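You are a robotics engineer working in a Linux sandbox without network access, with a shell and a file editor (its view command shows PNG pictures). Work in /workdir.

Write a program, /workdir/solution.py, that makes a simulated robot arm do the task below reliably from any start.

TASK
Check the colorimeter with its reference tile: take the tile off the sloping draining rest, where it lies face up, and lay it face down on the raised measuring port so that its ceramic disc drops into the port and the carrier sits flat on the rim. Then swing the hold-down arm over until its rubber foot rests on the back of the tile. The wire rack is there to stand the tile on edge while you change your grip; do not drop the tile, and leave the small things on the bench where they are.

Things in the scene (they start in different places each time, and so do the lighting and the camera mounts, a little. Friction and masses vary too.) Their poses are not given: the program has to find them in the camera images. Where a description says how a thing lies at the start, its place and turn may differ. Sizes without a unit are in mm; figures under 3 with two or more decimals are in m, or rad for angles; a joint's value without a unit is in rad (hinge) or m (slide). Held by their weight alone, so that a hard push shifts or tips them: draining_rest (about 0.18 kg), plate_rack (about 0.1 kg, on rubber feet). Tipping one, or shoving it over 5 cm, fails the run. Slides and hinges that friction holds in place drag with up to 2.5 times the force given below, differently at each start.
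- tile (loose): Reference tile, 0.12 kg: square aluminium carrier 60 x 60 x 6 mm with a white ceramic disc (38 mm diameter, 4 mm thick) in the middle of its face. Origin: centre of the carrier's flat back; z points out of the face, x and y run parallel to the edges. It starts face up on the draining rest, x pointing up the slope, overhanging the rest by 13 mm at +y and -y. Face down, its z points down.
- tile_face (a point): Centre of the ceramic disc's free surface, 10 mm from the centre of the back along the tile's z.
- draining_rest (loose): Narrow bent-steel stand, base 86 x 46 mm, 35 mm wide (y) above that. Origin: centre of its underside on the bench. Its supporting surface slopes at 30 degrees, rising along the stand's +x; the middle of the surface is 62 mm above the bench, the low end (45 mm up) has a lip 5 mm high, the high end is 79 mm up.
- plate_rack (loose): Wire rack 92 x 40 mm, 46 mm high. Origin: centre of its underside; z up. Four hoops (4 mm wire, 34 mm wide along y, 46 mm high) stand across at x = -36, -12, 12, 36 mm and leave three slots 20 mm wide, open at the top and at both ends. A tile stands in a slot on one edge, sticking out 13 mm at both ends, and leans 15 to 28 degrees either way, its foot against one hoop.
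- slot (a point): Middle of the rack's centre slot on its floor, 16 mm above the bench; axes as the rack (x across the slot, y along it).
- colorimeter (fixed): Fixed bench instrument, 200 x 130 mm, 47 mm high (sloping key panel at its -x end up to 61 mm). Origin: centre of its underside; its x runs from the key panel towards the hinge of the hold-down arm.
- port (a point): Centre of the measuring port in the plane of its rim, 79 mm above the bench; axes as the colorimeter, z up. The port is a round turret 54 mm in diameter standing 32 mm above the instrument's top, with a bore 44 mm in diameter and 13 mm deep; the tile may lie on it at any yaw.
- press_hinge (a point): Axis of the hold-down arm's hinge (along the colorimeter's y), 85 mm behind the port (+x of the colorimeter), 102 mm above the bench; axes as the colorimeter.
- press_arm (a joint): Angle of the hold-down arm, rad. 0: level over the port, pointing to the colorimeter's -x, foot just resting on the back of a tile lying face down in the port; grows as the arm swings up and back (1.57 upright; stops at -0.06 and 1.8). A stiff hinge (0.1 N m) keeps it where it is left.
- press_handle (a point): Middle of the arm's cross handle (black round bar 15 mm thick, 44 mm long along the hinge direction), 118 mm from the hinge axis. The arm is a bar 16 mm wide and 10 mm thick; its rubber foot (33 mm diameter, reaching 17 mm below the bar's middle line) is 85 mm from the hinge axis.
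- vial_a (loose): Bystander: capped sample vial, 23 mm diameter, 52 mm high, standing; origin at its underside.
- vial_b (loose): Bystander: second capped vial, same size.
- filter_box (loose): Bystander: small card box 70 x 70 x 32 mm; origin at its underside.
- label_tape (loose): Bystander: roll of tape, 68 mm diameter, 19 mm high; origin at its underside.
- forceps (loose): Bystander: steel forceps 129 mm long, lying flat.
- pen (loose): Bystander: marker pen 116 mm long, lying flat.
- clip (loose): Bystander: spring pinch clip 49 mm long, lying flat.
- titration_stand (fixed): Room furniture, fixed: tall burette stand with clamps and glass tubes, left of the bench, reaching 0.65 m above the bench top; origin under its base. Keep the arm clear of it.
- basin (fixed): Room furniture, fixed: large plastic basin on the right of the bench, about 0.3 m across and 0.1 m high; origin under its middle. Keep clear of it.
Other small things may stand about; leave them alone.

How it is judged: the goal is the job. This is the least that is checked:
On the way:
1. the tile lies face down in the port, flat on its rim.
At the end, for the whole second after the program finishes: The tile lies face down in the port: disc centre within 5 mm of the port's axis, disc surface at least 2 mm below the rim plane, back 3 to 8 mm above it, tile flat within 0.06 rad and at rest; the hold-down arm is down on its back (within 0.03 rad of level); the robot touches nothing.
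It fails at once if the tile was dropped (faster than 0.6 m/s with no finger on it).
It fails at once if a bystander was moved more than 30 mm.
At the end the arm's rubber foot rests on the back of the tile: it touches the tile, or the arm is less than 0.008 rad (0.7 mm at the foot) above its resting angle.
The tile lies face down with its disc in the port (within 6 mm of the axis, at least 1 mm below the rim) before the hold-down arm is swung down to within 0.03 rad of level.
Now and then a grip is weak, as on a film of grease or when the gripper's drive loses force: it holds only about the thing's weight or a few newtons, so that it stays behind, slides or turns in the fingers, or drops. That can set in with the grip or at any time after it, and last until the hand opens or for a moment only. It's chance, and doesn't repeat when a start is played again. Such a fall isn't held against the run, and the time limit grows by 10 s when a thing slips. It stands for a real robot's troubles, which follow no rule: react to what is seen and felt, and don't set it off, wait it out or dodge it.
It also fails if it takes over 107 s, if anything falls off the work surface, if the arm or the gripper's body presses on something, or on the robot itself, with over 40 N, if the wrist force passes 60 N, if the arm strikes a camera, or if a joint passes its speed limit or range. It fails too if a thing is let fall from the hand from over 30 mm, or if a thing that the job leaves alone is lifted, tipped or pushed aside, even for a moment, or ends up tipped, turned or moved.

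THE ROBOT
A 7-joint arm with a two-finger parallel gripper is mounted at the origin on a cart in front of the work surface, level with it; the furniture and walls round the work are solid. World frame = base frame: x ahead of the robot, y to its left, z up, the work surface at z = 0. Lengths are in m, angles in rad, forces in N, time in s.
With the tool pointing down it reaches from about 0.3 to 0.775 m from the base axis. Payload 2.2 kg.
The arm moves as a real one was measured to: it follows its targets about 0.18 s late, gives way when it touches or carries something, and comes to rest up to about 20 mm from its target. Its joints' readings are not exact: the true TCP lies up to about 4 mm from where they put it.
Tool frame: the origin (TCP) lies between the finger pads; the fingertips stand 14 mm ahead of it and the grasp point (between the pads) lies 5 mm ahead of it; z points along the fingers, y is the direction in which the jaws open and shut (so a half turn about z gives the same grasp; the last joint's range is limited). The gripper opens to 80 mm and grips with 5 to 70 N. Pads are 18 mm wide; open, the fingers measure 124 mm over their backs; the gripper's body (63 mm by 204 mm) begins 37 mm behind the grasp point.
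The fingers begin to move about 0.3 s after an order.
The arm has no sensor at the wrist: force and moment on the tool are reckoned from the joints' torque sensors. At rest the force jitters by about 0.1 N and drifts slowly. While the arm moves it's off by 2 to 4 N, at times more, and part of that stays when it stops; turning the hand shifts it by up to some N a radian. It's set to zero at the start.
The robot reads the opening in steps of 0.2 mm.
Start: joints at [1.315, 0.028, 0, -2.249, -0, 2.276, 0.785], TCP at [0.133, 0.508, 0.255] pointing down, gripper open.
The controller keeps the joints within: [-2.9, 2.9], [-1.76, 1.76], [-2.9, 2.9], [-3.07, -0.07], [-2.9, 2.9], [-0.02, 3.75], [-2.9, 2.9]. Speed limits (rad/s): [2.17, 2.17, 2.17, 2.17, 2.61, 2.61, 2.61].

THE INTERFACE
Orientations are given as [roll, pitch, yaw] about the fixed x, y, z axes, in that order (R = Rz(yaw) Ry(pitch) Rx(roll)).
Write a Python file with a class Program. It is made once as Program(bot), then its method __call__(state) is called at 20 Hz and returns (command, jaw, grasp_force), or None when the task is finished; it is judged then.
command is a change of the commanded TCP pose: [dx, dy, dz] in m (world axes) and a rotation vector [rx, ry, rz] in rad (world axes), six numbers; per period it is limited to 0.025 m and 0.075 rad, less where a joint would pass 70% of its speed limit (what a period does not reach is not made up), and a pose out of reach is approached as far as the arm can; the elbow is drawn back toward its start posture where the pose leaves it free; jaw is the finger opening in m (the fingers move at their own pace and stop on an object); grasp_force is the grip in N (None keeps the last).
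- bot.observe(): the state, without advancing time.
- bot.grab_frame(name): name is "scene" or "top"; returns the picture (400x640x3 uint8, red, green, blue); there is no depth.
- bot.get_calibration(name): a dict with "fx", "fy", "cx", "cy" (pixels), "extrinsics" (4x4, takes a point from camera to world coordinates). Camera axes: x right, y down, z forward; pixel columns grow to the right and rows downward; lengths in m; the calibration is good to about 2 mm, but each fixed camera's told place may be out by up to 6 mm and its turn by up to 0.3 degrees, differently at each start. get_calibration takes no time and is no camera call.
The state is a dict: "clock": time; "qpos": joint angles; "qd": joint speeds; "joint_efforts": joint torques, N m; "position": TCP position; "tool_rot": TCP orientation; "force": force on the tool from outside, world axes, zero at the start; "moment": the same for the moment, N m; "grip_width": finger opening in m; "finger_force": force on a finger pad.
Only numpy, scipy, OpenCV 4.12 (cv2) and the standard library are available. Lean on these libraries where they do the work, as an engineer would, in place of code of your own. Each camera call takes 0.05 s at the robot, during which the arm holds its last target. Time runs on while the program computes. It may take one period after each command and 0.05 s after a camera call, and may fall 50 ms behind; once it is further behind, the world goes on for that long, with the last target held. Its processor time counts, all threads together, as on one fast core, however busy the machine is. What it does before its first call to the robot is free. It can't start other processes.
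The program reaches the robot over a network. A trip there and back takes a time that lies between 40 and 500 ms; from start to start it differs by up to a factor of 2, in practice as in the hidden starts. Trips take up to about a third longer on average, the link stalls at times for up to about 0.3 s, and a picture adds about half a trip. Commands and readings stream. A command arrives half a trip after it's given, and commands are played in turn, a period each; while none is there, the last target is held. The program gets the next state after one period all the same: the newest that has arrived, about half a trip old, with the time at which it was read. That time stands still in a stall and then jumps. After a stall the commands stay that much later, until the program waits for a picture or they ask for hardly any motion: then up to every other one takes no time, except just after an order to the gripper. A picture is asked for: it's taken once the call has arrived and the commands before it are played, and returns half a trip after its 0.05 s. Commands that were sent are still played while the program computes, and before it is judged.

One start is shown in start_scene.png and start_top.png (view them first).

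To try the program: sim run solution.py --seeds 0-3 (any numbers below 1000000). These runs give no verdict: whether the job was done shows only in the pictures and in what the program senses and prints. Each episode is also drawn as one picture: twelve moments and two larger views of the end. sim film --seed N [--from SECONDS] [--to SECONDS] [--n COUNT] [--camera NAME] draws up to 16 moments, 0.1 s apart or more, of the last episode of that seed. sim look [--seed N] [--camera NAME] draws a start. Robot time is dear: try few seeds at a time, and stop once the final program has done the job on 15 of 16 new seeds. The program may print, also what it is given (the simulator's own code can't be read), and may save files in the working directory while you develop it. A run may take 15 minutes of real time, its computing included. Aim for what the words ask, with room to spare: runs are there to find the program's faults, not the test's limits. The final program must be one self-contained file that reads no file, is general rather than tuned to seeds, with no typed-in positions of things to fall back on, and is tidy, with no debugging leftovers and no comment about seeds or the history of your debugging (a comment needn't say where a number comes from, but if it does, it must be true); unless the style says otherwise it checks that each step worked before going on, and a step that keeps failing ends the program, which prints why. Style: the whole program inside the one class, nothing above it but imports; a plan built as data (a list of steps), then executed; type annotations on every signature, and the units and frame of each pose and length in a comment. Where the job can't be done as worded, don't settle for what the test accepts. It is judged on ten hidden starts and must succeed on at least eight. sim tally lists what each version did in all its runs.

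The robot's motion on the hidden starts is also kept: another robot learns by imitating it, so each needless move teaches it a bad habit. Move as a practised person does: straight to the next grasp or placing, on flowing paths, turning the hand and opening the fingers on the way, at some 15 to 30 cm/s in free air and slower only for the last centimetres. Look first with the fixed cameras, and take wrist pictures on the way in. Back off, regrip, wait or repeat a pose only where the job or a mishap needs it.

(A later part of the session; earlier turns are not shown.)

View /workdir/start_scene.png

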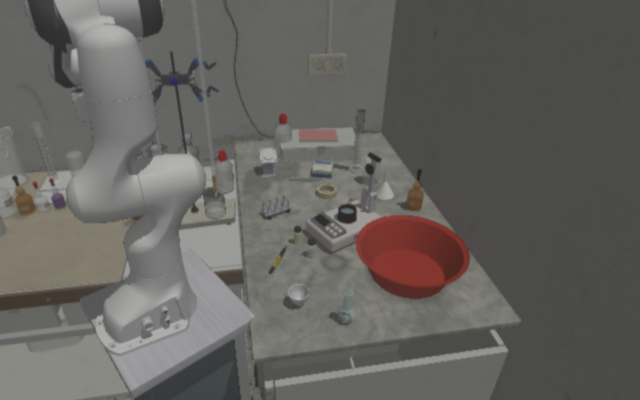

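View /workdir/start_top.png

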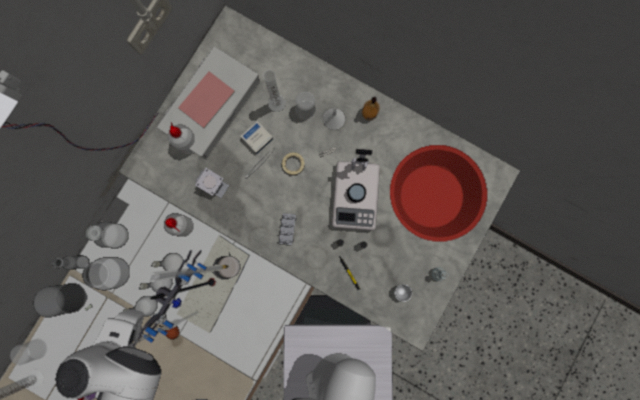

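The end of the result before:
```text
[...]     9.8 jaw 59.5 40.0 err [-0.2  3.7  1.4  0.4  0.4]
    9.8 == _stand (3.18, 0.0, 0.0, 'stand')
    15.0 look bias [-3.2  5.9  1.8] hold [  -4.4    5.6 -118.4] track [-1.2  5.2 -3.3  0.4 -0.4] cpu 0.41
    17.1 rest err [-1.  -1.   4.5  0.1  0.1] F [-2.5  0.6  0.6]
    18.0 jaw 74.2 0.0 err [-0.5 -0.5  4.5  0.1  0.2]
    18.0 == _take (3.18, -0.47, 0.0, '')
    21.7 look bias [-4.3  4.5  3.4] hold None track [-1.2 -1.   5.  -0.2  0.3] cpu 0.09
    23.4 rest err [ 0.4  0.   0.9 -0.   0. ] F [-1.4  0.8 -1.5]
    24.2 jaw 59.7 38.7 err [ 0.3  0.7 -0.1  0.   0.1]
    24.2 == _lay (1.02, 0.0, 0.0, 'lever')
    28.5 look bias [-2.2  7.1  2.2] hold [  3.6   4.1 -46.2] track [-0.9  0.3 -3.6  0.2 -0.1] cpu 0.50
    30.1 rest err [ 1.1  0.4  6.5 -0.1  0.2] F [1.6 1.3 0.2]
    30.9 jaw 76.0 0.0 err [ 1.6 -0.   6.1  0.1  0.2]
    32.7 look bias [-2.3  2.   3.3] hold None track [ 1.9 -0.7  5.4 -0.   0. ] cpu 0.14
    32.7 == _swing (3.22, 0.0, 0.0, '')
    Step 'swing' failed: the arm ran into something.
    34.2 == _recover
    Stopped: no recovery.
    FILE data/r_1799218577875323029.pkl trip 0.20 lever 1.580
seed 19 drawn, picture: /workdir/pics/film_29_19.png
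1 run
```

```bash
cd /workdir; python3 rv.py 16; cp z.png za.png; python3 rv.py 19; cp z.png zb.png; cp z1.png zc.png; python3 rv.py 0; sim film --seed 19 --from 32 --to 34.5 --n 8
```

View /workdir/za.png

View /workdir/zb.png

View /workdir/zc.png

View /workdir/z.png

```text
picture: /workdir/pics/part_0_19.png
```

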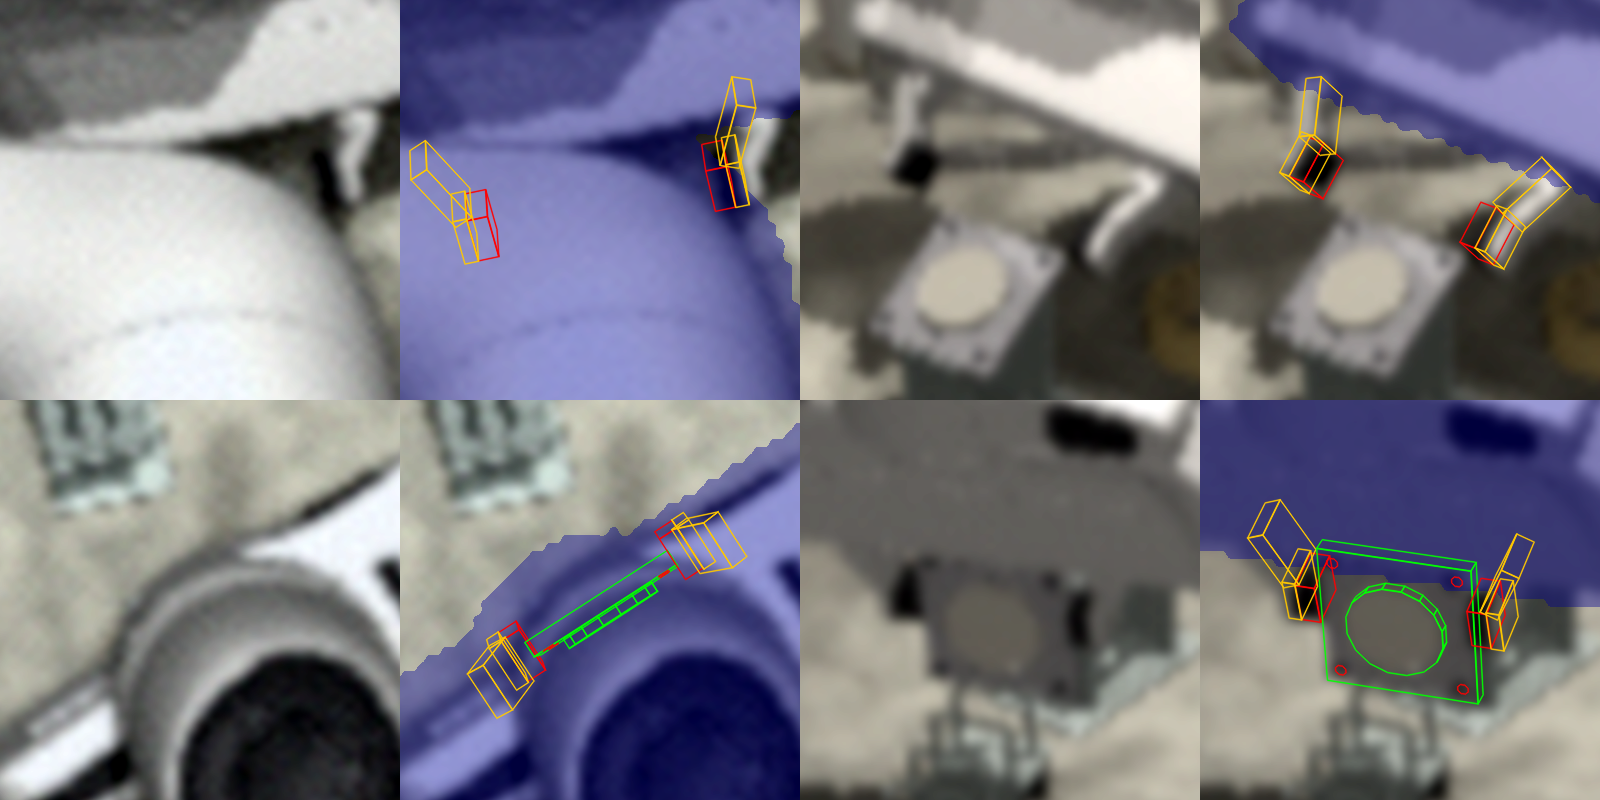

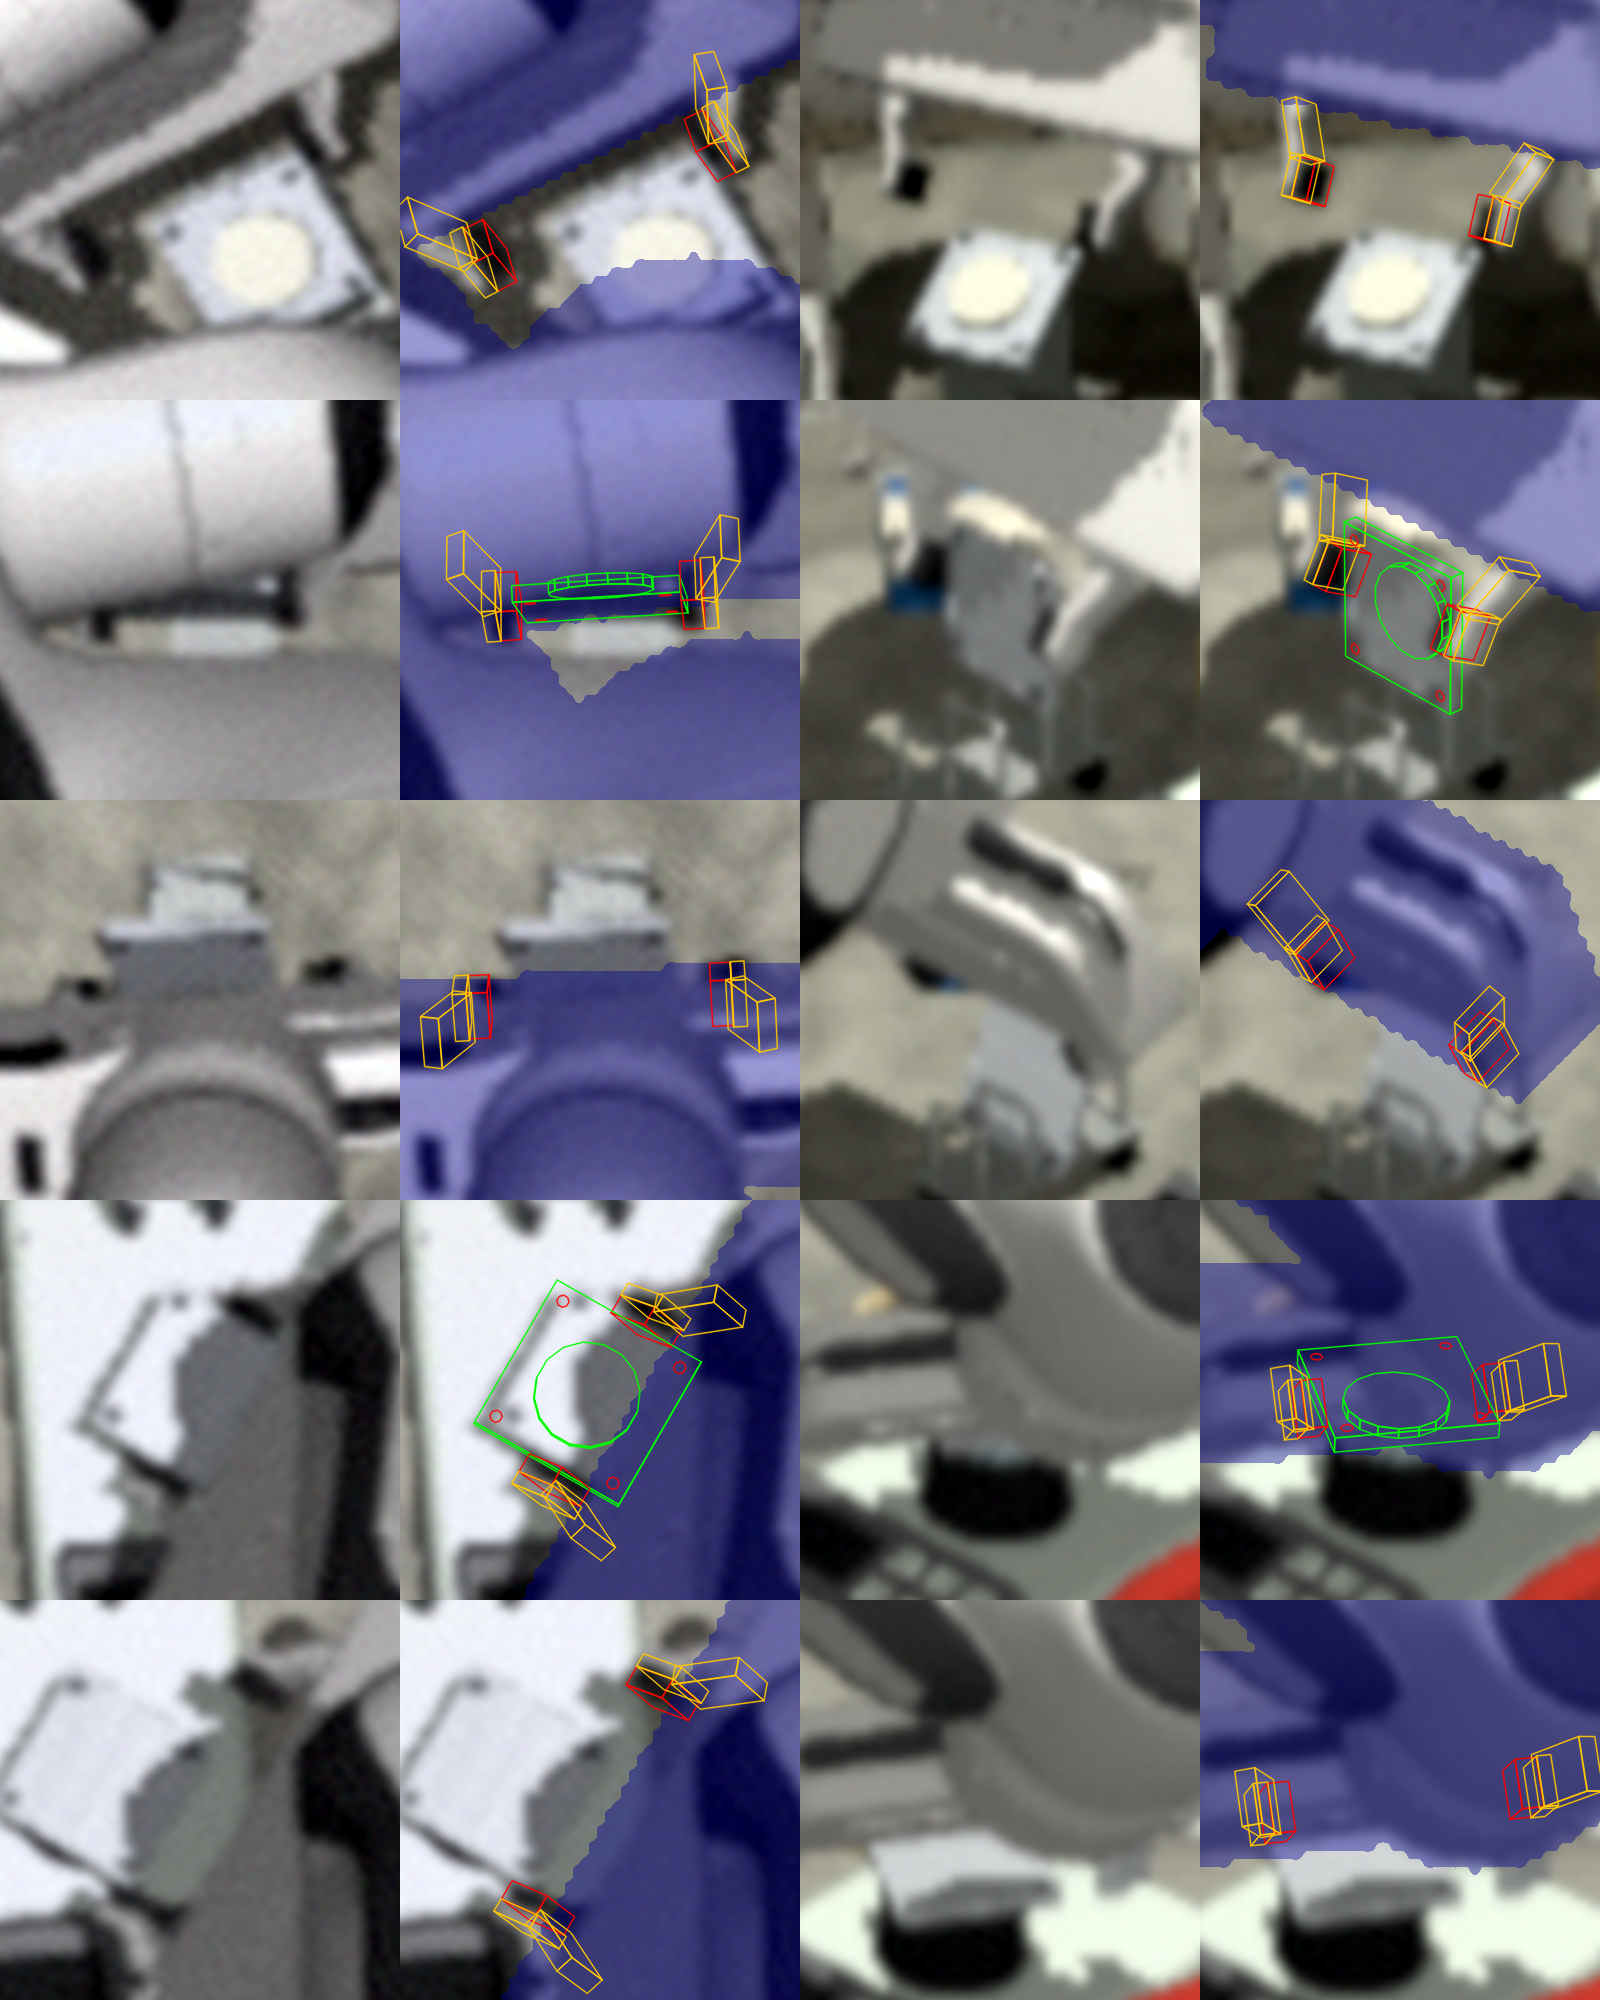

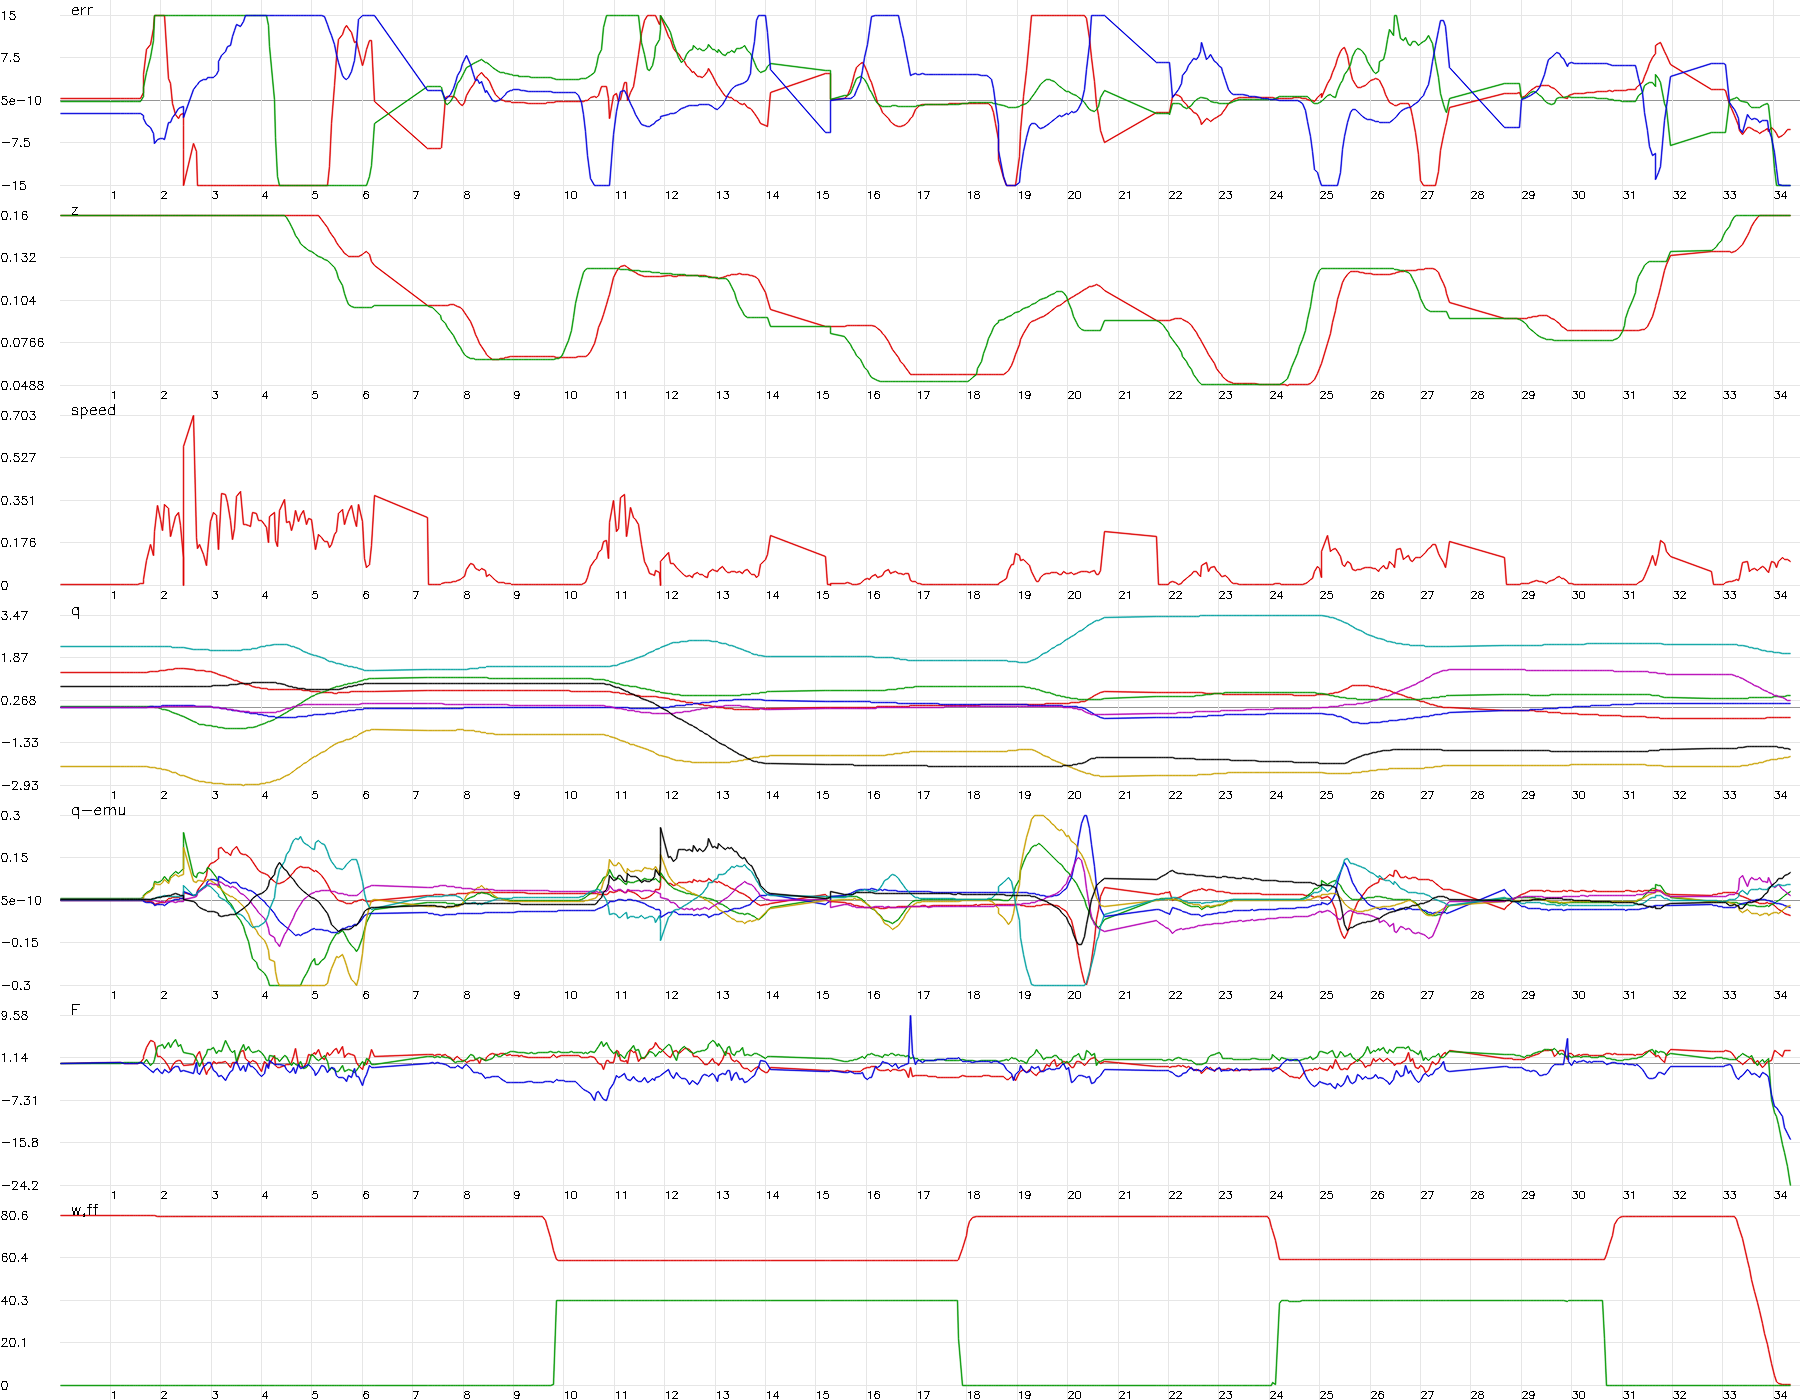

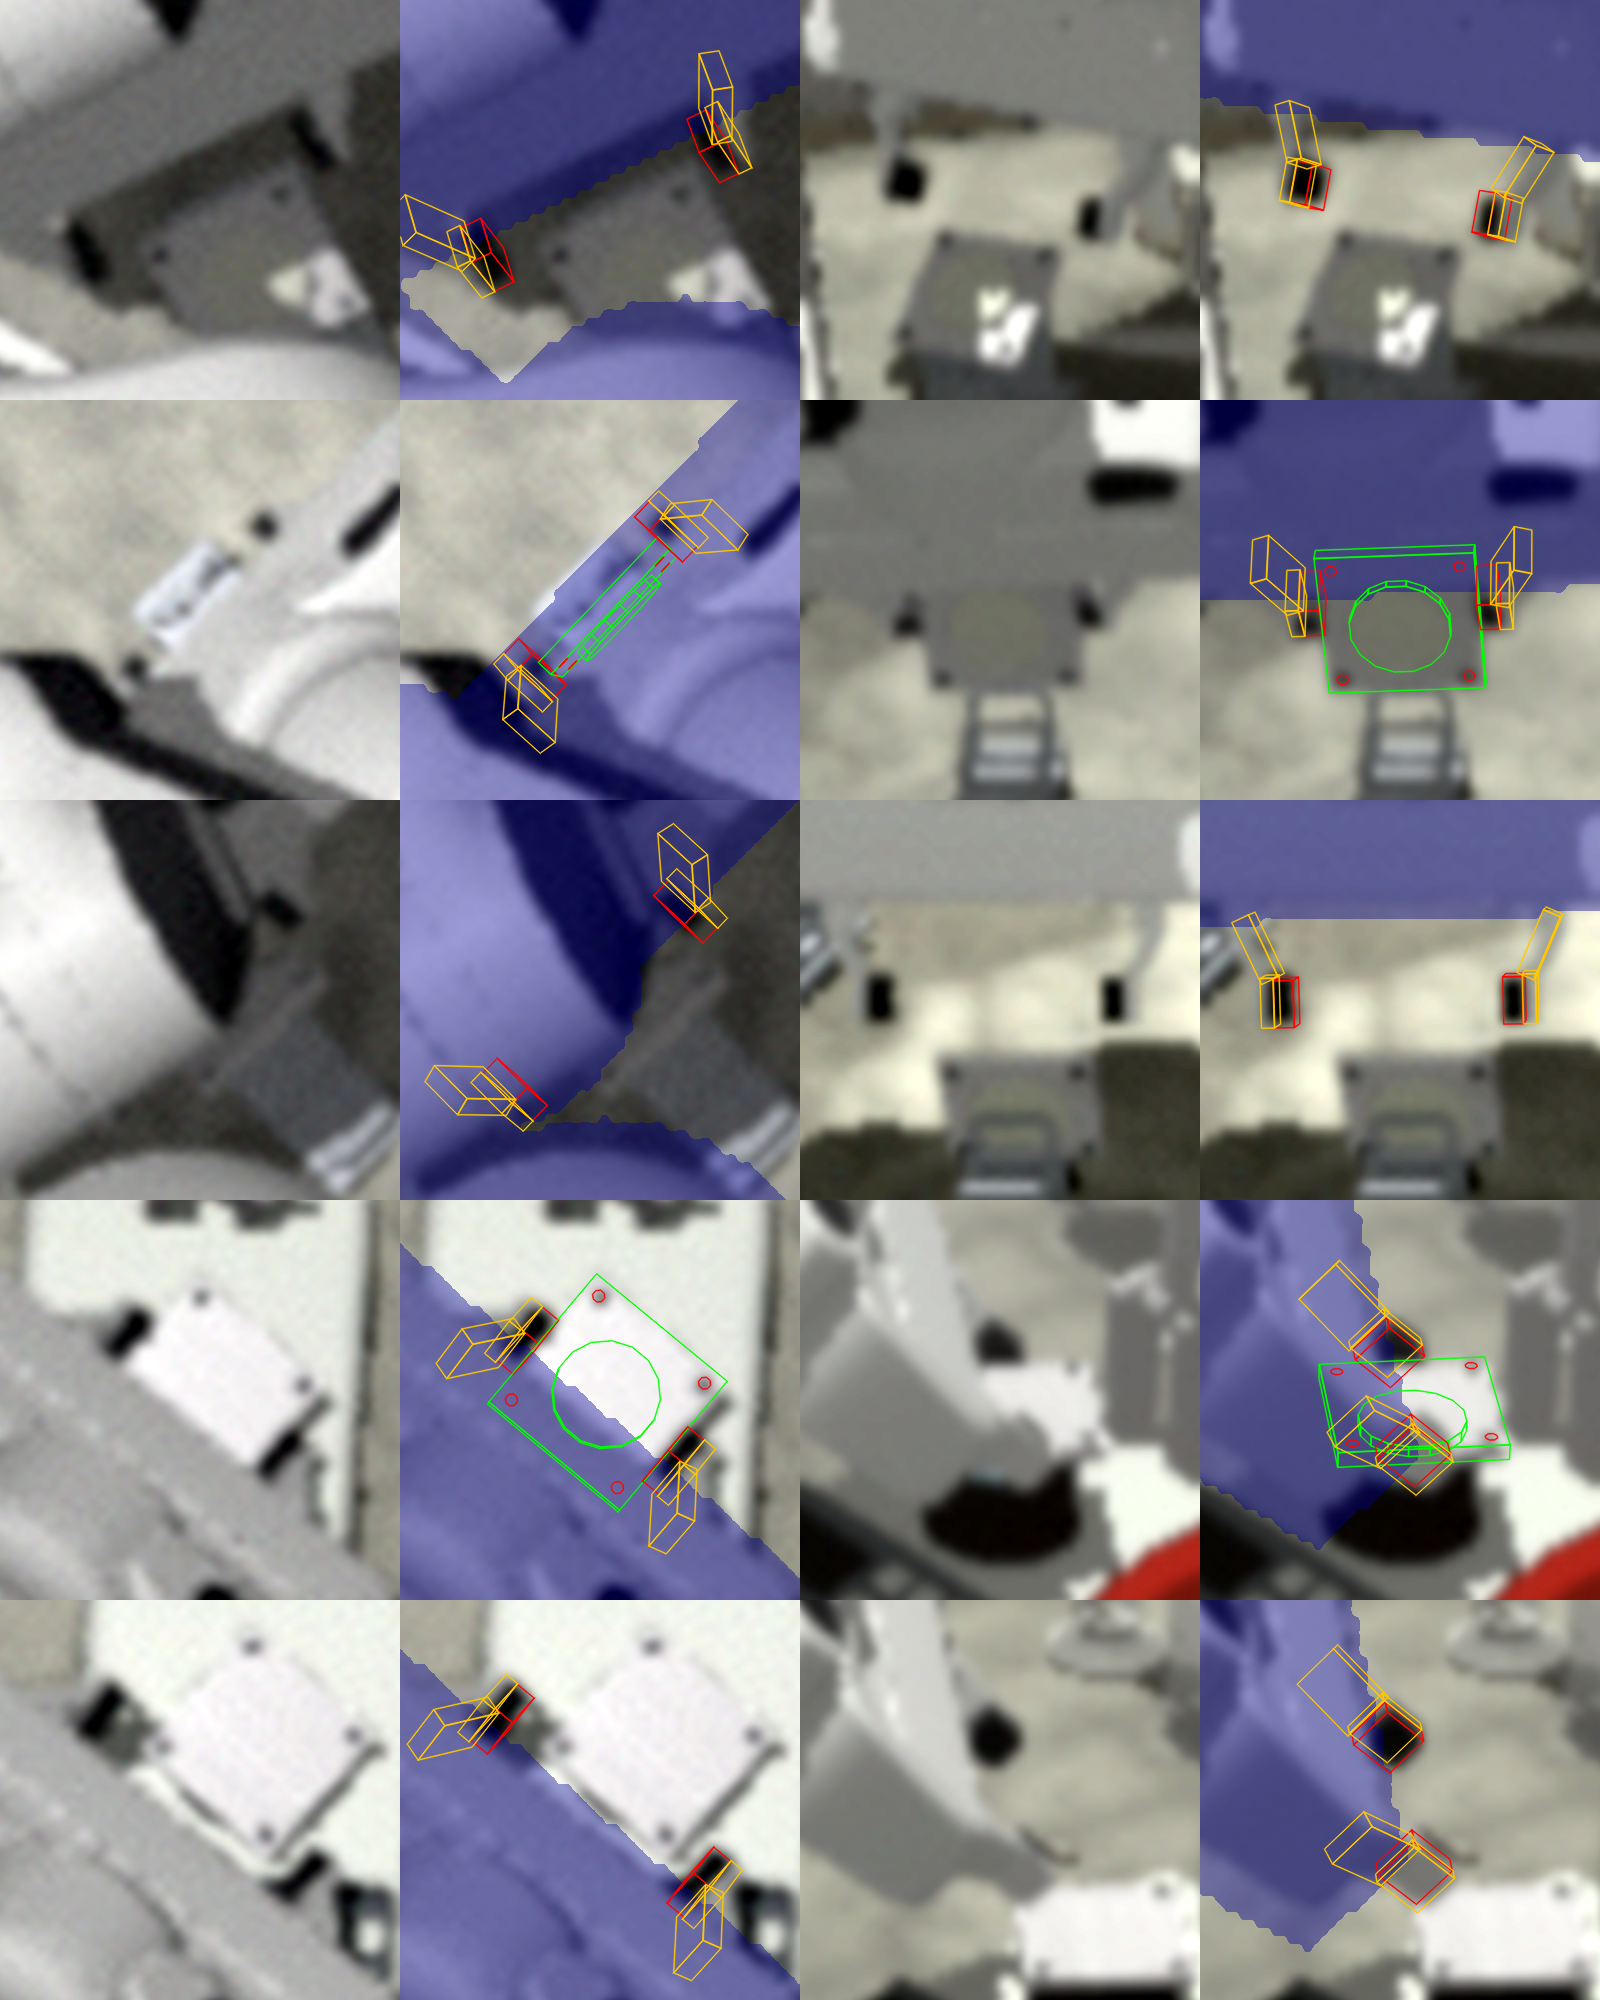

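```bash
cd /workdir; cat > t18.py <<'E'
from rv import *; from kin import fk
d=pickle.load(open('data/exp1.pkl','rb'));dd={n+'_cal':d['cal'][n] for n in d['cal']}
for i,a,b,link in((2,(585,1292),(1333,1150),6),(4,(586,1405),(1271,1205),6),(2,(450,1515),(1075,845),6),(4,(450,1670),(950,945),6)):
    pics,st=d['pics'][i];F=fk(st['qpos']);c=F[7,:3,3]-.05*F[7,:3,2]
    P,e=tri(dd,proj(d['cal']['top'],c)+(np.array(a)-[420,1260])/7,proj(d['cal']['scene'],c)+(np.array(b)-[1260,1260])/7)
    print((np.linalg.inv(F[6])@[*P,1]).round(4),(np.linalg.inv(F[5])@[*P,1]).round(4),e)
rows=[]
for s in(11,0,19,16):
    D,P=loadrun(s);r=[]
    for L in D['looks'][1:5]:
        if 'bias2' not in L: continue
        vs=setup(P,L)
        for v in vs: r.append(np.clip(crop(v.image,proj(v.camera,v.hand[:3,3]-.17*v.hand[:3,2]),62,2)*1.3,0,255))
    r+=[r[0]*0]*(8-len(r));rows.append(np.hstack(r))
cv2.imwrite('z.png',np.vstack(rows)[...,::-1])
E
python3 t18.py
```

View /workdir/z.png

```text
[0.0416 0.0404 0.0719 1.    ] [ 0.0897 -0.0719  0.0579  1.    ] 0.0013265179603115752
[0.0411 0.0416 0.0706 1.    ] [ 0.0918 -0.0706  0.0583  1.    ] 0.002219480734100999
[-0.0016 -0.0018 -0.0692  1.    ] [ 0.0881  0.0692 -0.0024  1.    ] 0.0007700813644968257
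[ 0.0041  0.0043 -0.0743  1.    ] [0.0883 0.0743 0.0059 1.    ] 0.0005846706243186965
[ WARN:0@2.084] global loadsave.cpp:1063 imwrite_ Unsupported depth image for selected encoder is fallbacked to CV_8U.
```

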